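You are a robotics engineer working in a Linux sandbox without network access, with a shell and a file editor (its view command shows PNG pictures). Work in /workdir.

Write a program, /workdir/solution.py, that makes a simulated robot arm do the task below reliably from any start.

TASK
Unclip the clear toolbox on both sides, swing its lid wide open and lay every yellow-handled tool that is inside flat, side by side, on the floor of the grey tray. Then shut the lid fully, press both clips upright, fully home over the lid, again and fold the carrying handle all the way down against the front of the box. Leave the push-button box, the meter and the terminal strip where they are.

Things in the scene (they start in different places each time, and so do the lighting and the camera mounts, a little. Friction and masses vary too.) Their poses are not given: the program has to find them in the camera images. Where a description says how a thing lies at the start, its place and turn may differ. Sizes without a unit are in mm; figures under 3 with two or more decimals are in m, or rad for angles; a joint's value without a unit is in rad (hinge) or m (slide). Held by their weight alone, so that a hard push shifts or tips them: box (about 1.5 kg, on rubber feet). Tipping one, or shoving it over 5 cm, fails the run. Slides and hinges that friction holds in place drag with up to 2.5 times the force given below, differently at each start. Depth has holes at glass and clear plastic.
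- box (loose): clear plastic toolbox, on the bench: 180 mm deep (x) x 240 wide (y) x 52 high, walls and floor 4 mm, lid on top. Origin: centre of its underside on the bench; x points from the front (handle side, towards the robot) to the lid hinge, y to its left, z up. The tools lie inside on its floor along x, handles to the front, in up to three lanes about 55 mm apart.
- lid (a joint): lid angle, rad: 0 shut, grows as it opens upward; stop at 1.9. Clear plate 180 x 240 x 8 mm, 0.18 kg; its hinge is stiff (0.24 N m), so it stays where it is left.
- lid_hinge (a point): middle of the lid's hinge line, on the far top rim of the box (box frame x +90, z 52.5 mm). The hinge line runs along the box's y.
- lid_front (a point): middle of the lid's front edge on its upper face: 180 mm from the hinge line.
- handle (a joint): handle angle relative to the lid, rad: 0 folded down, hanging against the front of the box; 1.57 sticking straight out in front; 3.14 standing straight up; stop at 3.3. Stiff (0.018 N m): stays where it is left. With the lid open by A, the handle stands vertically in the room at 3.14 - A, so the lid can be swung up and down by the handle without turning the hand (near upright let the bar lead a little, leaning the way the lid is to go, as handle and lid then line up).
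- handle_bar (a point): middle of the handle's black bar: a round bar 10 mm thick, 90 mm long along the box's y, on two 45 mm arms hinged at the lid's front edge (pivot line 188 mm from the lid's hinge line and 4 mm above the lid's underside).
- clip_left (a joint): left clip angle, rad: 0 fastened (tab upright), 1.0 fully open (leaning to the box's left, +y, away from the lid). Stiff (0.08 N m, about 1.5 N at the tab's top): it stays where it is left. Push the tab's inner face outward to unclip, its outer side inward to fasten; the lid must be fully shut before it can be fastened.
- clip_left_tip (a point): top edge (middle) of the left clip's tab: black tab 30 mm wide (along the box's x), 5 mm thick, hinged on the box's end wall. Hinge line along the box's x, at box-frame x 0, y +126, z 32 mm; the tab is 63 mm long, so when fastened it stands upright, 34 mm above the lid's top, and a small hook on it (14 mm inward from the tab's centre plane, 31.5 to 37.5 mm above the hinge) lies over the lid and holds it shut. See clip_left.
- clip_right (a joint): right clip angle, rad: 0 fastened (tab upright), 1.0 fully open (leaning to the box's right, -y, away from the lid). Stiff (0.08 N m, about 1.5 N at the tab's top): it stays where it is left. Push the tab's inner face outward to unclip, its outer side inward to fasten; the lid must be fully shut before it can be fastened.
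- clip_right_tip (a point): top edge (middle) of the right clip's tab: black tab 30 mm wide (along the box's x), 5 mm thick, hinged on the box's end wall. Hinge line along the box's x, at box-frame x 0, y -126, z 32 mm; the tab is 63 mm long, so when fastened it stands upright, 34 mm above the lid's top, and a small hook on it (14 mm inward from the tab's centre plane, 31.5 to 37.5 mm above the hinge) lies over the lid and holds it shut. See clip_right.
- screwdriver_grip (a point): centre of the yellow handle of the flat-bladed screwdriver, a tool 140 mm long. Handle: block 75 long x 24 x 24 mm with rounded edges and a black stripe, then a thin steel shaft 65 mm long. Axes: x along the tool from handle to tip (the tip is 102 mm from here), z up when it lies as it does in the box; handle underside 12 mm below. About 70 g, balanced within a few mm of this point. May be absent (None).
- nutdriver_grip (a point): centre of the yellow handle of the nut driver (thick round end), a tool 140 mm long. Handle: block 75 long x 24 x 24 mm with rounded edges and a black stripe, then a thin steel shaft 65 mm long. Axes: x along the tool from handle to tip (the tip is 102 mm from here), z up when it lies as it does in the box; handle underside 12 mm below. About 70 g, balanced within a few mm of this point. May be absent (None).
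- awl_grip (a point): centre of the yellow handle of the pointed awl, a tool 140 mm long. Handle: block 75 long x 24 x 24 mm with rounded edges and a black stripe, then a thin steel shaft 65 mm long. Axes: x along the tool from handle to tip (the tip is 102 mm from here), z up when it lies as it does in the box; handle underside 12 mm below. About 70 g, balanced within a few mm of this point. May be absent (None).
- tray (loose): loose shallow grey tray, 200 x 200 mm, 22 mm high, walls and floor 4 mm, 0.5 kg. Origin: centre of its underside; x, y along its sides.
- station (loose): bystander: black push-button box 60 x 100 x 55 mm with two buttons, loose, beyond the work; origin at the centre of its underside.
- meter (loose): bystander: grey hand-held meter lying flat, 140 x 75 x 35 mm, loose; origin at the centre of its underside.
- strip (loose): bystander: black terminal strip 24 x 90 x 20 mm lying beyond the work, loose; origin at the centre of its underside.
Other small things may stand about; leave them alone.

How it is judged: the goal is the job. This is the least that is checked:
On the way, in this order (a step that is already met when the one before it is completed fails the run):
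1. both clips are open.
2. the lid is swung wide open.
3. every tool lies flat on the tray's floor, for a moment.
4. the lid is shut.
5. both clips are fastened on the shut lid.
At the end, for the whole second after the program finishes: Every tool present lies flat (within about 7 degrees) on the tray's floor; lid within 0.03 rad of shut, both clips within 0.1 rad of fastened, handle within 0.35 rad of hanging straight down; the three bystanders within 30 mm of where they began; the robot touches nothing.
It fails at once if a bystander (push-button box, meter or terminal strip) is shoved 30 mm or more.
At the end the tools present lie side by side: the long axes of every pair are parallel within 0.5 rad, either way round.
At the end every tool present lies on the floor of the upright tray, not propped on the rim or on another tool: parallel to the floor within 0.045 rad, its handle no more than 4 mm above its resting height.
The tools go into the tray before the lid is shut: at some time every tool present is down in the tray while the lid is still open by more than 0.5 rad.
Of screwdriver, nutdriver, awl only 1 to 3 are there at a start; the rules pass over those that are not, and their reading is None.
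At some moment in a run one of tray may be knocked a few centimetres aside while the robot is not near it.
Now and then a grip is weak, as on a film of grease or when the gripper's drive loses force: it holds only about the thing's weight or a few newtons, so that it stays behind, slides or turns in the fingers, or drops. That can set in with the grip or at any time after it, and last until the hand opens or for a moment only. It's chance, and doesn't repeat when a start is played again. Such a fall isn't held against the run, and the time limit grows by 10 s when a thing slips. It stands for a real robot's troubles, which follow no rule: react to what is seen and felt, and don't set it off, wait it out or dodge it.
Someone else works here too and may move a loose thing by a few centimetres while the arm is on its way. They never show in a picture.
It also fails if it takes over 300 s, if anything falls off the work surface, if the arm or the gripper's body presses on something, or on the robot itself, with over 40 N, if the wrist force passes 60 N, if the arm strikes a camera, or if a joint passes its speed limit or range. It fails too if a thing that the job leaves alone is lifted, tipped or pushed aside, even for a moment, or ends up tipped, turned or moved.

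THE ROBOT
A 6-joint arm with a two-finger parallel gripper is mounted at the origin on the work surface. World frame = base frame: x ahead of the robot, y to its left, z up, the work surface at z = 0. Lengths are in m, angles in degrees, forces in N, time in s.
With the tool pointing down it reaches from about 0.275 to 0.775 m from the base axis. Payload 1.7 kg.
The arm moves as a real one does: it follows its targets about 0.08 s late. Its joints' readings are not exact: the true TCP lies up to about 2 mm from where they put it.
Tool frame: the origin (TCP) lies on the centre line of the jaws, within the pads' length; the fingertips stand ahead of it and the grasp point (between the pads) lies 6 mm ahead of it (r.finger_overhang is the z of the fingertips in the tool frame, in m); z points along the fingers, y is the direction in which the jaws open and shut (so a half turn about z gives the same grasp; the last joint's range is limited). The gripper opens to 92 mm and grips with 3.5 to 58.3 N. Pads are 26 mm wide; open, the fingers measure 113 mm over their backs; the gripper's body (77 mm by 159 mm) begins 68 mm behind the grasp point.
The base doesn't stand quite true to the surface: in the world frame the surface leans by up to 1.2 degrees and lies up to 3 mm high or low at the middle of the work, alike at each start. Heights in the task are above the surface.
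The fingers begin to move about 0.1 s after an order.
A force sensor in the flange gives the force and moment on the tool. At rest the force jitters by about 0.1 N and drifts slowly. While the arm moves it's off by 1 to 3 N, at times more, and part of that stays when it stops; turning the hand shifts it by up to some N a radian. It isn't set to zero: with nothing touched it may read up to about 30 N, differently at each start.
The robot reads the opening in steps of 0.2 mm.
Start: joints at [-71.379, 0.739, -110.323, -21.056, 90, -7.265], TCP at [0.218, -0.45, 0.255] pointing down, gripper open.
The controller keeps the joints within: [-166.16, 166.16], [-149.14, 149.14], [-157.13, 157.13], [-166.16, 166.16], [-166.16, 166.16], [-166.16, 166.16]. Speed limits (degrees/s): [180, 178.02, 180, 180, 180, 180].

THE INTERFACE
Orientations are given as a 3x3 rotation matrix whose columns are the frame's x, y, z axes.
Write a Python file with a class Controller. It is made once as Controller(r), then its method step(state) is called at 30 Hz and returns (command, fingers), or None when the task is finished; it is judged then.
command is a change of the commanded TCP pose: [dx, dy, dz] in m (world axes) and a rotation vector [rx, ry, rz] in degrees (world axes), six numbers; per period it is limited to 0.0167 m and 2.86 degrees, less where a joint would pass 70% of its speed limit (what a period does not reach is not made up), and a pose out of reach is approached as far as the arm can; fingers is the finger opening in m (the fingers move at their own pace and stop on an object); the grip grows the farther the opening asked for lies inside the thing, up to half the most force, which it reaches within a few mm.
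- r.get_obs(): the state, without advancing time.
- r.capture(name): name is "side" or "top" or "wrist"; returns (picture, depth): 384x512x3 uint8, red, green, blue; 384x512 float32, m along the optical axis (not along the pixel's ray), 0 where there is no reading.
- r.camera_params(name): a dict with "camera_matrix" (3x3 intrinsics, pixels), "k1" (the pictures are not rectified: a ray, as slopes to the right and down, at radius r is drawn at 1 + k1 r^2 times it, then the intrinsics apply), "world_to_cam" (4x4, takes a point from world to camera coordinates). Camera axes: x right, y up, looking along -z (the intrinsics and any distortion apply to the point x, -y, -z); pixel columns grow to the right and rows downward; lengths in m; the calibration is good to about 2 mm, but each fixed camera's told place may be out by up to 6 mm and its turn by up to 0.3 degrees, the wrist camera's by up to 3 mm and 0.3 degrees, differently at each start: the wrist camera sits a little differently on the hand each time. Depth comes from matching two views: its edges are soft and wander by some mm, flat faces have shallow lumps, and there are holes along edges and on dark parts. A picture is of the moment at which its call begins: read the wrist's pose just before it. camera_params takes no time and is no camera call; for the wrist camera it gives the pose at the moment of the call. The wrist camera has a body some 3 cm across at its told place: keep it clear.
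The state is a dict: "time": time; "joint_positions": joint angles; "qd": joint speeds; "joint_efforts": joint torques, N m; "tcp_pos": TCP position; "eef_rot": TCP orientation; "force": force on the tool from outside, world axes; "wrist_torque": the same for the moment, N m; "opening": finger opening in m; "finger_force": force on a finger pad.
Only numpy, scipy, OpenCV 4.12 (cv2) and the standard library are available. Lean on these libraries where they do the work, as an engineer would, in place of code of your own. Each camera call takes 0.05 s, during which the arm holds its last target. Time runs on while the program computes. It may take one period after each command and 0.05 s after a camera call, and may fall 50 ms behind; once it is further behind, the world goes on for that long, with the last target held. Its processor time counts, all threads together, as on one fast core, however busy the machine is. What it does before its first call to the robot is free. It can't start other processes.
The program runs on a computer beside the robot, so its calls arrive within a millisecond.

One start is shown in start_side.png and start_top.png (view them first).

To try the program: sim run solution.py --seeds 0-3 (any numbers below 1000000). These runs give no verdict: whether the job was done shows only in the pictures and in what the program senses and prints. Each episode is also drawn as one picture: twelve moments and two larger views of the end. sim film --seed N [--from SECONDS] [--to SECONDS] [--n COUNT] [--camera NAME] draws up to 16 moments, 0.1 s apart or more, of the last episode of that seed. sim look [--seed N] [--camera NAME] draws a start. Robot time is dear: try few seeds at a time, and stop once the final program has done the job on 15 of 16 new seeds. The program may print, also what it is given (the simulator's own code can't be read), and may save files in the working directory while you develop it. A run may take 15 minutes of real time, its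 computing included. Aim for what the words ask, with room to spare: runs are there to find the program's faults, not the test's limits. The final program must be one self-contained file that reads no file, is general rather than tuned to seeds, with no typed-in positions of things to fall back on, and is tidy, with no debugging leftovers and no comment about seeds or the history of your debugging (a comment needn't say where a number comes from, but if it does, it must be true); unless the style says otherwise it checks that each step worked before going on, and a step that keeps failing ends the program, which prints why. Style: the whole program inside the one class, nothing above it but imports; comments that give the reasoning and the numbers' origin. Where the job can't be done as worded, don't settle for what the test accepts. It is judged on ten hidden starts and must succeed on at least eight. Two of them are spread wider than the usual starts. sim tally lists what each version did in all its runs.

View /workdir/start_side.png

View /workdir/start_top.png

```bash
cd /workdir; ls -la; sim --help; sim run --help; sim film --help; sim look --help; nproc; python3 -V; python3 -c "import matplotlib; print(matplotlib.__version__)"
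```

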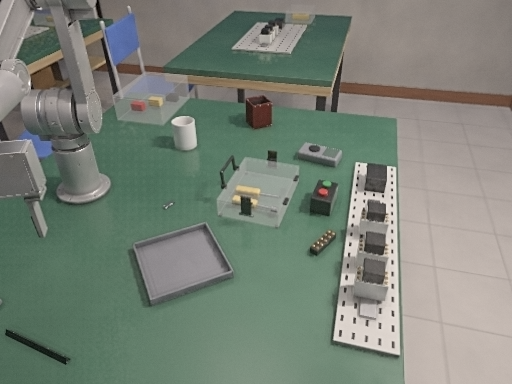

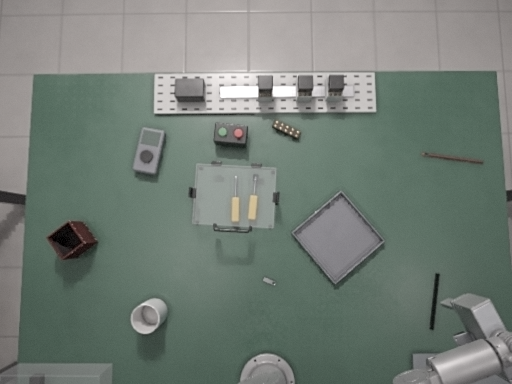

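```text
total 492
drwxr-xr-x  3 agent agent   4096 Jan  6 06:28 .
drwxr-xr-x 23 root  root    4096 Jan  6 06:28 ..
drwxr-xr-x  2 agent agent   4096 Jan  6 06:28 pics
-rw-r--r--  1 agent agent 256488 Jan  1  1970 start_side.png
-rw-r--r--  1 agent agent 232001 Jan  1  1970 start_top.png
usage: sim [-h] {run,look,film,tally} ...

positional arguments:
  {run,look,film,tally}

options:
  -h, --help            show this help message and exit
usage: sim run [-h] [--seeds SEEDS] [--film] program

positional arguments:
  program

options:
  -h, --help     show this help message and exit
  --seeds SEEDS
  --film
usage: sim film [-h] [--seed SEED] [--from START] [--to STOP] [--n N]
                [--camera CAMERA]

options:
  -h, --help       show this help message and exit
  --seed SEED
  --from START
  --to STOP
  --n N
  --camera CAMERA
usage: sim look [-h] [--seed SEED] [--camera CAMERA]

options:
  -h, --help       show this help message and exit
  --seed SEED
  --camera CAMERA
4
Python 3.13.15
Traceback (most recent call last):
  File "<string>", line 1, in <module>
    import matplotlib; print(matplotlib.__version__)
    ^^^^^^^^^^^^^^^^^
ModuleNotFoundError: No module named 'matplotlib'
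```

```bash
cd /workdir; mkdir -p dev data; for s in 0 1 2 3 4 5 6 7; do sim look --seed $s --camera top; done; ls pics; sim tally
```

```text
picture: /workdir/pics/look_1.png
picture: /workdir/pics/look_2.png
picture: /workdir/pics/look_3.png
picture: /workdir/pics/look_4.png
picture: /workdir/pics/look_5.png
picture: /workdir/pics/look_6.png
picture: /workdir/pics/look_7.png
picture: /workdir/pics/look_8.png
look_1.png
look_2.png
look_3.png
look_4.png
look_5.png
look_6.png
look_7.png
look_8.png
no runs yet
```

```bash
cd /workdir; python3 -c "
import cv2,numpy as np
ims=[cv2.imread(f'pics/look_{i}.png') for i in range(1,9)]
print(ims[0].shape)
cv2.imwrite('dev/m.png',np.vstack([np.hstack(ims[i:i+3]) if i<6 else np.hstack(ims[6:]+[ims[0]*0]) for i in (0,3,6)]))
"
```

View /workdir/dev/m.png

```text
(384, 512, 3)
```

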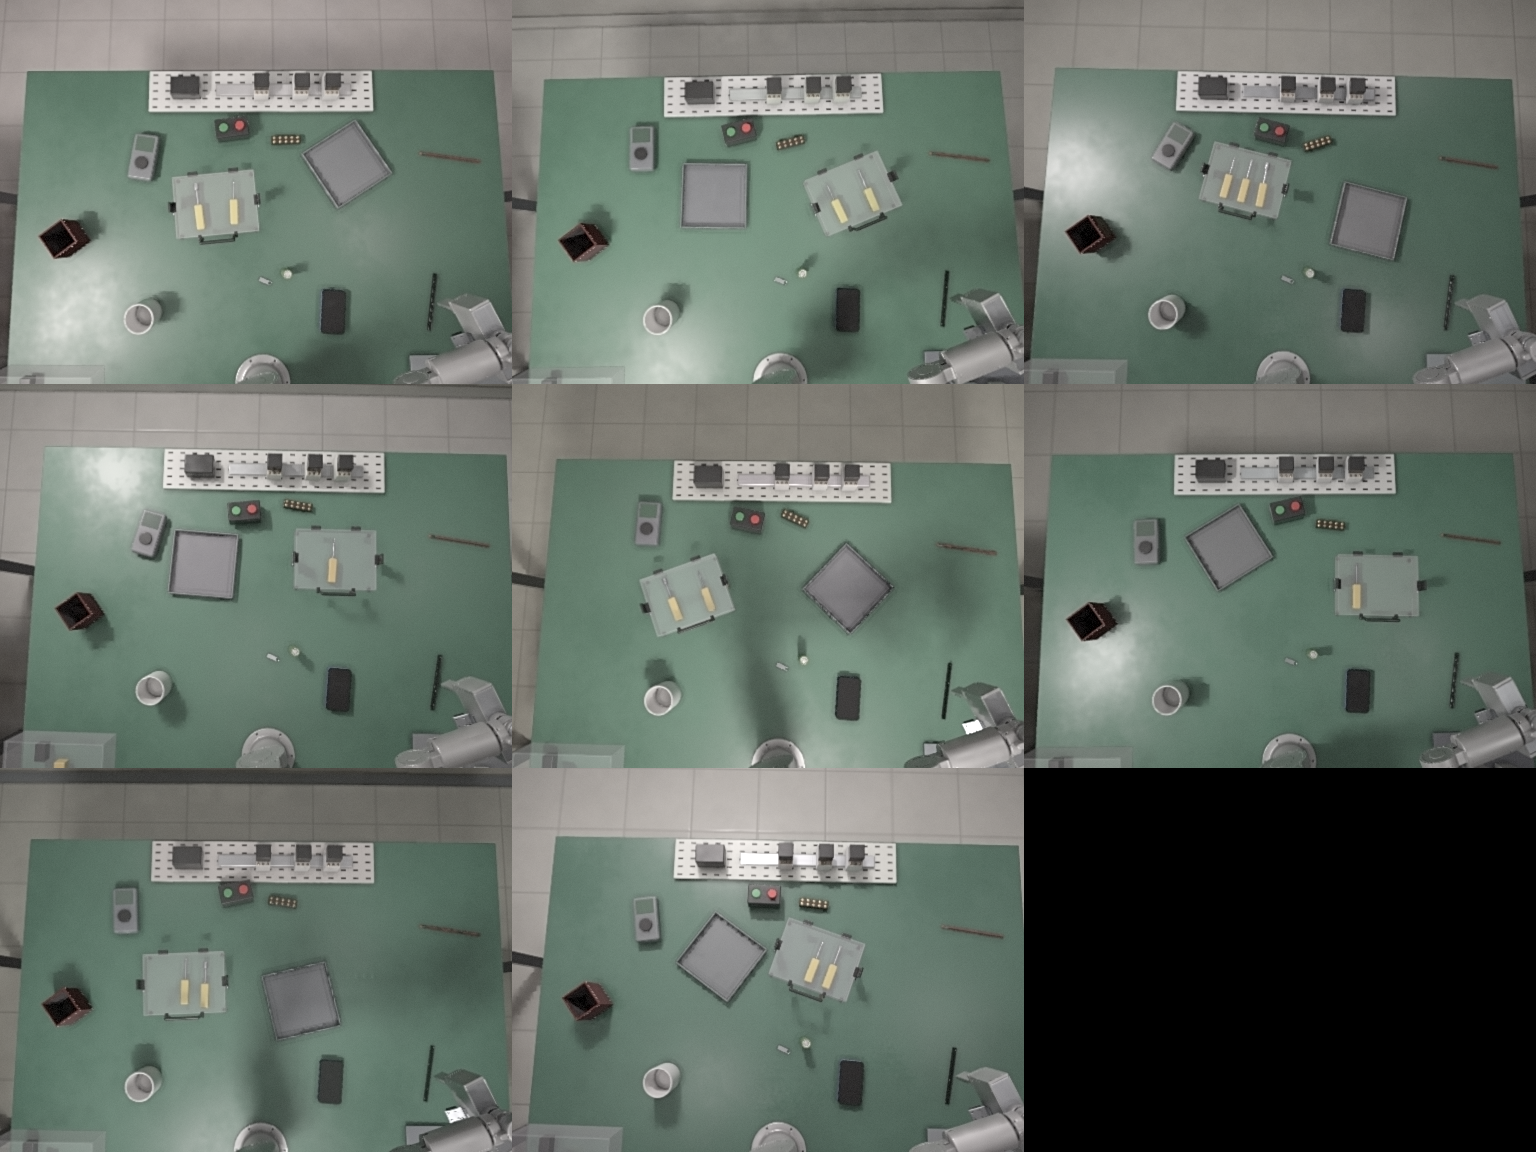

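```bash
cd /workdir; cat > dev/cap0.py <<'E'
import numpy as np, pickle, os, time
class Controller:
    def __init__(s,r):
        s.r=r
        np.set_printoptions(precision=4,suppress=True)
        o=r.get_obs(); print(o, r.finger_overhang, [a for a in dir(r) if not a.startswith('_')])
        d={'obs':o}
        for n in ('top','side','wrist'):
            d[n]=(r.camera_params(n),)+tuple(r.capture(n)); print(n,d[n][0])
        k=0
        while os.path.exists(f'/workdir/data/s{k}.pkl'): k+=1
        pickle.dump(d,open(f'/workdir/data/s{k}.pkl','wb'))
    def step(s,st): return None
E
time sim run dev/cap0.py --seeds 0; ls data pics
```

```text
seed 0: ran (1.45 s)
  peaks (forces smoothed over 0.04 s; joint_speed as a share of its limit): {'wrist_N': 0.01, 'joint_speed': 0.0}
  printed:
    {'time': 0.0, 'joint_positions': array([ -71.3794,    0.7617, -110.3525,  -21.0391,   90.0001,   -7.2653]), 'qd': array([ 0.0863, -0.0506, -0.1861, -0.0037, -0.1339,  0.0019]), 'joint_efforts': array([  0.1283, -17.2737,  13.0984,  -3.1748,   0.0064,   0.0027]), 'tcp_pos': array([ 0.2182, -0.4496,  0.255 ]), 'eef_rot': array([[ 0.4366, -0.8997, -0.0004],
           [-0.8997, -0.4366,  0.0012],
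           [-0.0013, -0.0002, -1.    ]]), 'force': array([ 2.8102,  5.1587, -8.6254]), 'wrist_torque': array([ 0.1613, -0.0135,  0.0451]), 'finger_force': 0.0, 'opening': 0.091964} 0.017 ['Unreachable', 'camera_params', 'capture', 'finger_overhang', 'get_obs']
    top {'camera_matrix': array([[400.3991,   0.    , 252.5949],
           [  0.    , 400.3991, 188.6796],
           [  0.    ,   0.    ,   1.    ]]), 'k1': -0.017478205420673867, 'world_to_cam': array([[-0.0073, -1.    ,  0.0065,  0.0318],
           [ 0.9937, -0.0065,  0.1117, -0.5671],
           [-0.1116,  0.0073,  0.9937, -1.1663],
           [ 0.    ,  0.    ,  0.    ,  1.    ]])}
    side {'camera_matrix': array([[411.4512,   0.    , 253.2662],
           [  0.    , 411.4512, 187.8379],
           [  0.    ,   0.    ,   1.    ]]), 'k1': 0.024500663192763724, 'world_to_cam': array([[ 0.9693,  0.2458,  0.0002, -0.5522],
           [-0.1372,  0.5405,  0.8301, -0.0131],
           [ 0.204 , -0.8046,  0.5577, -1.2767],
           [ 0.    ,  0.    ,  0.    ,  1.    ]])}
    wrist {'camera_matrix': array([[305.565 ,   0.    , 254.8405],
           [  0.    , 305.565 , 184.865 ],
           [  0.    ,   0.    ,   1.    ]]), 'k1': -0.04845109090212217, 'world_to_cam': array([[-0.8996, -0.4367, -0.0011, -0.0041],
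           [ 0.4218, -0.8682, -0.2613, -0.448 ],
           [ 0.1131, -0.2355,  0.9653, -0.5354],
           [ 0.    ,  0.    ,  0.    ,  1.    ]])}
1 run
data:
s0.pkl

pics:
look_1.png
look_2.png
look_3.png
look_4.png
look_5.png
look_6.png
look_7.png
look_8.png

real	0m4.659s
user	0m0.034s
sys	0m0.004s
```

```bash
cd /workdir; time sim run dev/cap0.py --seeds 1-7 | grep seed; cat > dev/v.py <<'E'
import pickle,cv2,numpy as np,sys
d=pickle.load(open(sys.argv[1],'rb'))
rows=[]
for n in ('top','side','wrist'):
    p,im,de=d[n]
    lo,hi=np.percentile(de[de>0],[2,80])
    c=cv2.applyColorMap(np.clip((de-lo)/(hi-lo)*255,0,255).astype('u1'),cv2.COLORMAP_TURBO); c[de==0]=0
    rows.append(np.vstack([im[...,::-1],c]))
cv2.imwrite('dev/m.png',np.hstack(rows))
E
python3 dev/v.py data/s0.pkl
```

View /workdir/dev/m.png

```text
seed 1: ran (1.45 s)
seed 2: ran (1.45 s)
seed 3: ran (1.45 s)
seed 4: ran (1.45 s)
seed 5: ran (1.45 s)
seed 6: ran (1.45 s)
seed 7: ran (1.45 s)

real	0m10.882s
user	0m0.031s
sys	0m0.011s
```

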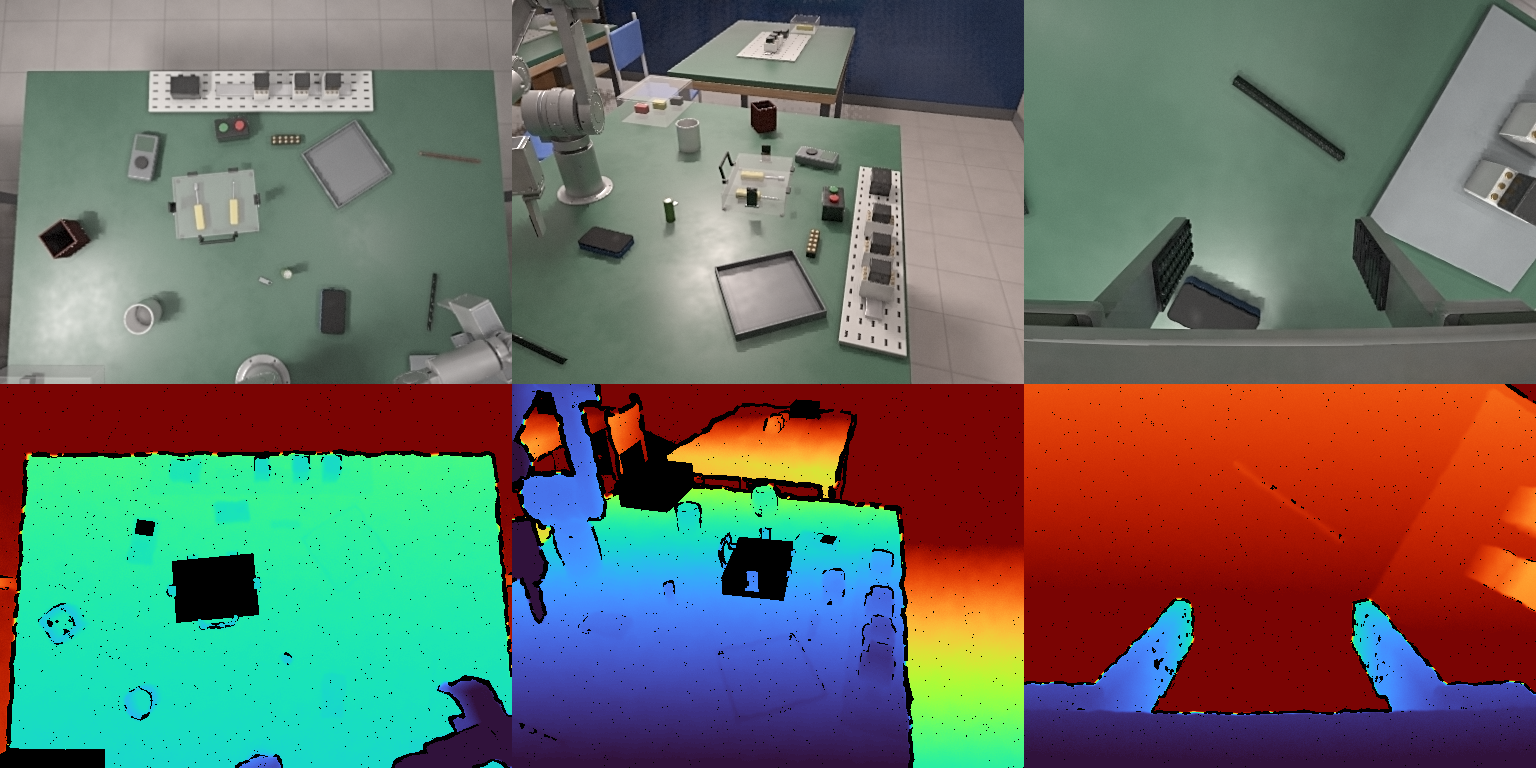

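```bash
cd /workdir; cat > dev/u.py <<'E'
import pickle,cv2,numpy as np
np.set_printoptions(precision=4,suppress=True,linewidth=160)
def rays(p):
    K=p['camera_matrix'];v,u=np.mgrid[:384,:512]
    x=(u-K[0,2])/K[0,0];y=(v-K[1,2])/K[1,1];a,b=x,y
    for _ in range(6):
        f=1+p['k1']*(a*a+b*b);a,b=x/f,y/f
    T=np.linalg.inv(p['world_to_cam'])
    return T[:3,3],np.stack([a,-b,-np.ones_like(a)],-1)@T[:3,:3].T
def cloud(v):
    o,d=rays(v[0]);return o+d*v[2][...,None]
def plane(P):
    m=np.abs(P[:,2])<0.03
    for th in (.01,.005,.003,.003):
        c=np.linalg.lstsq(np.c_[P[m,:2],np.ones(m.sum())],P[m,2],rcond=None)[0]
        r=P[:,2]-P[:,:2]@c[:2]-c[2];m=np.abs(r)<th
    return c,r[m].std()
E
python3 -c "
import sys;sys.path.insert(0,'dev')
from u import *
for k in range(8):
    d=pickle.load(open(f'data/s{k}.pkl','rb'));o=d['obs']
    T=np.linalg.inv(d['wrist'][0]['world_to_cam']);R=o['eef_rot']
    print(k,R.T@(T[:3,3]-o['tcp_pos']),R.T@-T[:3,2],R.T@T[:3,0], d['wrist'][0]['camera_matrix'][0,0])
    for n in ('top','side','wrist'):
        P=cloud(d[n])[d[n][2]>0]
        if n!='wrist':P=P[(P[:,0]>.2)&(P[:,0]<.75)&(abs(P[:,1])<.5)]
        c,s=plane(P);print('  ',n,rays(d[n][0])[0],c,round(s,4),round(c@[.5,0,1],4))
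d=pickle.load(open('data/s0.pkl','rb'));o=d['obs']
P=(cloud(d['wrist'])-o['tcp_pos'])@o['eef_rot'];P=P[(d['wrist'][2]>0)&(P[...,2]<.05)]
for z in np.arange(-.09,.03,.005):
    Q=P[(P[:,2]>z)&(P[:,2]<z+.005)&(P[:,1]>0)]
    if len(Q)>3:print(round(z,3),len(Q),np.percentile(Q[:,0],[2,98]),np.percentile(Q[:,1],[2,98]))
"

```

```text
0 [ 0.0724  0.0045 -0.1448] [-0.26   -0.0009  0.9656] [0.0001 1.     0.001 ] 305.5650088711882
   top [0.4336 0.0366 1.2221] [-0.0049 -0.0031  0.004 ] 0.0016 0.0016
   side [ 0.7939 -0.8844  0.7229] [-0.0084  0.0009  0.0084] 0.0015 0.0042
   wrist [ 0.2459 -0.5169  0.3997] [-0.008   0.0004  0.0078] 0.0009 0.0038
1 [ 0.0724  0.0045 -0.1448] [-0.26   -0.0009  0.9656] [0.0001 1.     0.001 ] 305.5650088711882
   top [0.4407 0.0475 1.2492] [-0.0056 -0.0073  0.0137] 0.0016 0.0109
   side [ 0.7735 -0.8605  0.7236] [-0.0069 -0.0079  0.0008] 0.0015 -0.0026
   wrist [ 0.2459 -0.5169  0.3997] [-0.0102 -0.      0.0106] 0.0009 0.0055
2 [ 0.0724  0.0045 -0.1448] [-0.26   -0.0009  0.9656] [0.0001 1.     0.001 ] 305.5650088711882
   top [0.4277 0.0643 1.2484] [-0.0036 -0.0054  0.0055] 0.0016 0.0036
   side [ 0.79  -0.866  0.759] [-0.0028 -0.0012  0.0021] 0.0016 0.0007
   wrist [ 0.2458 -0.5169  0.3997] [-0.0125 -0.001   0.0083] 0.001 0.0021
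3 [ 0.0724  0.0045 -0.1448] [-0.26   -0.0009  0.9656] [0.0001 1.     0.001 ] 305.5650088711882
   top [0.4173 0.0342 1.2467] [-0.0086 -0.0051  0.0043] 0.0016 -0.0
   side [ 0.8093 -0.8971  0.7518] [-0.0094  0.0007  0.0094] 0.0015 0.0047
   wrist [ 0.2459 -0.5169  0.3997] [-0.0117 -0.0002  0.0049] 0.0009 -0.0009
4 [ 0.0724  0.0045 -0.1448] [-0.26   -0.0009  0.9656] [0.0001 1.     0.001 ] 305.5650088711882
   top [0.4162 0.0473 1.2432] [-0.0074  0.0009  0.0056] 0.0016 0.0019
   side [ 0.7936 -0.87    0.7373] [-0.0106 -0.0025  0.0064] 0.0015 0.0011
   wrist [ 0.2459 -0.5169  0.3997] [-0.0115 -0.0009  0.0074] 0.0009 0.0016
5 [ 0.0724  0.0045 -0.1448] [-0.26   -0.0009  0.9656] [0.0001 1.     0.001 ] 305.5650088711882
   top [0.4533 0.0331 1.2365] [-0.0071 -0.0096  0.0083] 0.0016 0.0048
   side [ 0.7942 -0.8838  0.7362] [-0.0052 -0.0028  0.002 ] 0.0015 -0.0006
   wrist [ 0.2459 -0.5169  0.3997] [-0.0105  0.0001  0.011 ] 0.0009 0.0057
6 [ 0.0724  0.0045 -0.1448] [-0.26   -0.0009  0.9656] [0.0001 1.     0.001 ] 305.5650088711882
   top [0.4129 0.0378 1.2273] [-0.002  -0.0047 -0.0012] 0.0016 -0.0022
   side [ 0.7756 -0.8885  0.7435] [-0.0074 -0.0013  0.0078] 0.0015 0.0041
   wrist [ 0.2459 -0.5169  0.3997] [-0.014  -0.0002  0.0087] 0.0009 0.0017
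7 [ 0.0724  0.0045 -0.1448] [-0.26   -0.0009  0.9656] [0.0001 1.     0.001 ] 305.5650088711882
   top [0.4261 0.0591 1.2341] [-0.0055 -0.0033  0.0054] 0.0016 0.0026
   side [ 0.7767 -0.8733  0.7428] [-0.0054  0.0011  0.01  ] 0.0015 0.0073
   wrist [ 0.2458 -0.5169  0.3997] [-0.0136 -0.0038  0.0051] 0.001 -0.0017
-0.09 4407 [0.0191 0.021 ] [0.0013 0.0638]
-0.085 1175 [0.0174 0.0205] [0.0022 0.0679]
-0.08 973 [0.0135 0.0178] [0.0136 0.074 ]
-0.075 1217 [0.0108 0.0177] [0.0307 0.0751]
-0.07 376 [0.0056 0.0168] [0.0118 0.0811]
-0.065 350 [0.0015 0.013 ] [0.0427 0.0822]
-0.06 458 [-0.0016  0.0117] [0.0494 0.0654]
-0.055 437 [-0.0054  0.0114] [0.0492 0.0638]
-0.05 460 [-0.0089  0.0117] [0.0494 0.0621]
-0.045 407 [-0.0122  0.0114] [0.0495 0.0635]
-0.04 400 [-0.0124  0.0115] [0.0493 0.0602]
-0.035 663 [-0.0137  0.0112] [0.0466 0.0568]
-0.03 294 [-0.0186  0.0115] [0.0465 0.0658]
-0.025 296 [-0.0152  0.0112] [0.0465 0.0618]
-0.02 252 [-0.0215  0.0115] [0.0467 0.0568]
-0.015 223 [-0.0154  0.0115] [0.0467 0.059 ]
-0.01 216 [-0.0212  0.011 ] [0.0467 0.0613]
-0.005 195 [-0.0234  0.0112] [0.0467 0.059 ]
0.0 184 [-0.0208  0.0113] [0.0467 0.0707]
0.005 159 [-0.0191  0.0111] [0.0465 0.0625]
0.01 75 [-0.0312  0.0108] [0.047 0.076]
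0.015 34 [-0.0302  0.0097] [0.0476 0.0711]
0.02 19 [-0.034   0.0077] [0.049  0.0911]
0.025 12 [-0.0553  0.0049] [0.0499 0.1588]
```

```bash
cd /workdir; cat > dev/cap1.py <<'E'
import numpy as np, pickle, os, sys, cv2
sys.path.insert(0,'/workdir/dev')
from scipy.spatial.transform import Rotation as Ro
def rays(p):
    K=p['camera_matrix'];v,u=np.mgrid[:384,:512]
    x=(u-K[0,2])/K[0,0];y=(v-K[1,2])/K[1,1];a,b=x,y
    for _ in range(3):
        f=1+p['k1']*(a*a+b*b);a,b=x/f,y/f
    T=np.linalg.inv(p['world_to_cam'])
    return T[:3,3],np.stack([a,-b,-np.ones_like(a)],-1)@T[:3,:3].T
class Controller:
    def __init__(s,r):
        s.r=r; o=r.get_obs(); s.p=o['tcp_pos'].copy(); s.R=o['eef_rot'].copy(); s.f=0.092
        s.log=[]; s.views=[]; s.g=s.run()
    def step(s,st):
        s.st=st; s.log.append((st,s.p.copy(),s.R.copy()))
        return next(s.g,None)
    def move(s,p,R,v=.3,w=70):
        p0,R0=s.p.copy(),s.R.copy(); rv=Ro.from_matrix(R@R0.T).as_rotvec()
        n=int(30*1.5*max(np.linalg.norm(p-p0)/v,np.degrees(np.linalg.norm(rv))/w))+3
        for i in range(1,n+1):
            t=i/n;t=t*t*(3-2*t);pp=p0+(p-p0)*t;RR=Ro.from_rotvec(rv*t).as_matrix()@R0
            c=np.r_[pp-s.p,Ro.from_matrix(RR@s.R.T).as_rotvec(degrees=True)];s.p,s.R=pp,RR
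            yield c,s.f
        for i in range(12): yield np.zeros(6),s.f
        print(s.st['time'],s.st['tcp_pos']-s.p,s.st['joint_positions'],s.st['force'])
    def snap(s):
        d={'obs':s.r.get_obs()}
        for n in ('wrist','top','side'): d[n]=(s.r.camera_params(n),)+tuple(s.r.capture(n))
        s.views.append(d)
    def run(s):
        np.set_printoptions(precision=4,suppress=True)
        s.snap();p,im,de=s.views[0]['top'];o,d=rays(p);P=o+d*((.06-o[2])/d[...,2])[...,None]
        m=((de==0)&(P[...,0]>.25)&(P[...,0]<.8)&(abs(P[...,1])<.5)).astype('u1')
        m=cv2.morphologyEx(m,cv2.MORPH_OPEN,np.ones((7,7)));n,l,st,_=cv2.connectedComponentsWithStats(m)
        k=1+np.argmax(st[1:,4]);c,wh,a=cv2.minAreaRect(P[l==k][:,:2].astype('f4'))
        if wh[0]>wh[1]:a+=90
        a=(a+90)%180-90;print(c,wh,a)
        B=Ro.from_euler('z',a,degrees=True).as_matrix();c=np.r_[c,0]
        def H(yaw,tilt=0): return B@Ro.from_euler('y',-tilt,degrees=True).as_matrix()@Ro.from_euler('z',yaw,degrees=True).as_matrix()@np.diag([1,-1,-1.])
        yield from s.move(c+B@[-.06,0,.22],H(0)); s.snap()
        s.f=0
        yield from s.move(c+B@[-.04,0,.15],H(0)); s.snap()
        s.f=.092
        yield from s.move(c+B@[-.04,-.05,.22],H(90)); s.snap()
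        yield from s.move(c+B@[-.04,0,.22],H(0,20)); 
        yield from s.move(c+B@[-.04,.05,.22],H(-90)); s.snap()
        yield from s.move(c+B@[.12,0,.3],H(-90,35)); s.snap()
        s.f=0
        yield from s.move(np.array([.55,-.35,.25]),H(0-a)); s.snap()
        yield from s.move(np.array([.7,-.6,.35]),H(100-a-90)); s.snap()
        yield from s.move(np.array([.7,-.6,.35]),H(-80-a)); s.snap()
        k=0
        while os.path.exists(f'/workdir/data/e{k}.pkl'): k+=1
        pickle.dump((s.views,s.log),open(f'/workdir/data/e{k}.pkl','wb'))
E
sed -i '/np.array(\[.7,-.6,.35\])/d' dev/cap1.py
sed -i 's/^        k=0$/        yield from s.move(np.array([.55,-.35,.25]),H(-75-a)); s.snap()\n        k=0/' dev/cap1.py
time sim run dev/cap1.py --seeds 2
```

```text
seed 2: ran (20.8 s)
  peaks (forces smoothed over 0.04 s; joint_speed as a share of its limit): {'wrist_N': 1.49, 'joint_speed': 0.5}
  printed:
    (0.593299388885498, 0.12511830031871796) (0.24029147624969482, 0.18338318169116974) -13.2158203125
    3.9833 [-0.0001 -0.0002  0.0005] [   7.9696   12.6088 -103.9757  -26.6399   89.9691   21.1842] [-0.4006 -0.5437 -6.9602]
    4.9667 [0.0004 0.0004 0.0009] [   7.3003   22.5367 -105.5734  -38.207    89.9669   20.4825] [-0.0196 -0.1617 -7.4586]
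    7.5167 [ 0.     -0.0003  0.0006] [   2.301    12.1173 -104.5578  -26.7259   90.0472  -74.4833] [-3.2171  1.2223 -7.913 ]
    10.1 [ 0.0003 -0.0006  0.001 ] [  10.0156   15.4518 -117.079   -61.1178   82.2165   21.9921] [-0.5629 -0.2411 -7.2092]
    12.5333 [-0.0001  0.      0.0003] [ 11.8441  19.6963 -94.6478 -24.2985  89.9259 115.0308] [-1.3311 -3.1601 -7.6462]
    14.0833 [ 0.0003 -0.0006 -0.0011] [  5.8492  32.9769 -88.7849 -65.0841  79.1336 105.8628] [-2.0993 -2.5539 -7.2747]
    17.1 [ 0.0002 -0.      0.001 ] [-38.0436  27.6544 -77.4267 -15.1971  90.0437 -38.0642] [-0.307   0.491  -7.3697]
    19.35 [ 0.     -0.0003  0.0004] [-38.0437  27.7357 -77.3672 -15.1476  89.9522  36.9552] [-0.4591 -2.2206 -7.2563]
seed 2 drawn, picture: /workdir/pics/film_9_2.png
1 run

real	0m38.024s
user	0m0.052s
sys	0m0.008s
```

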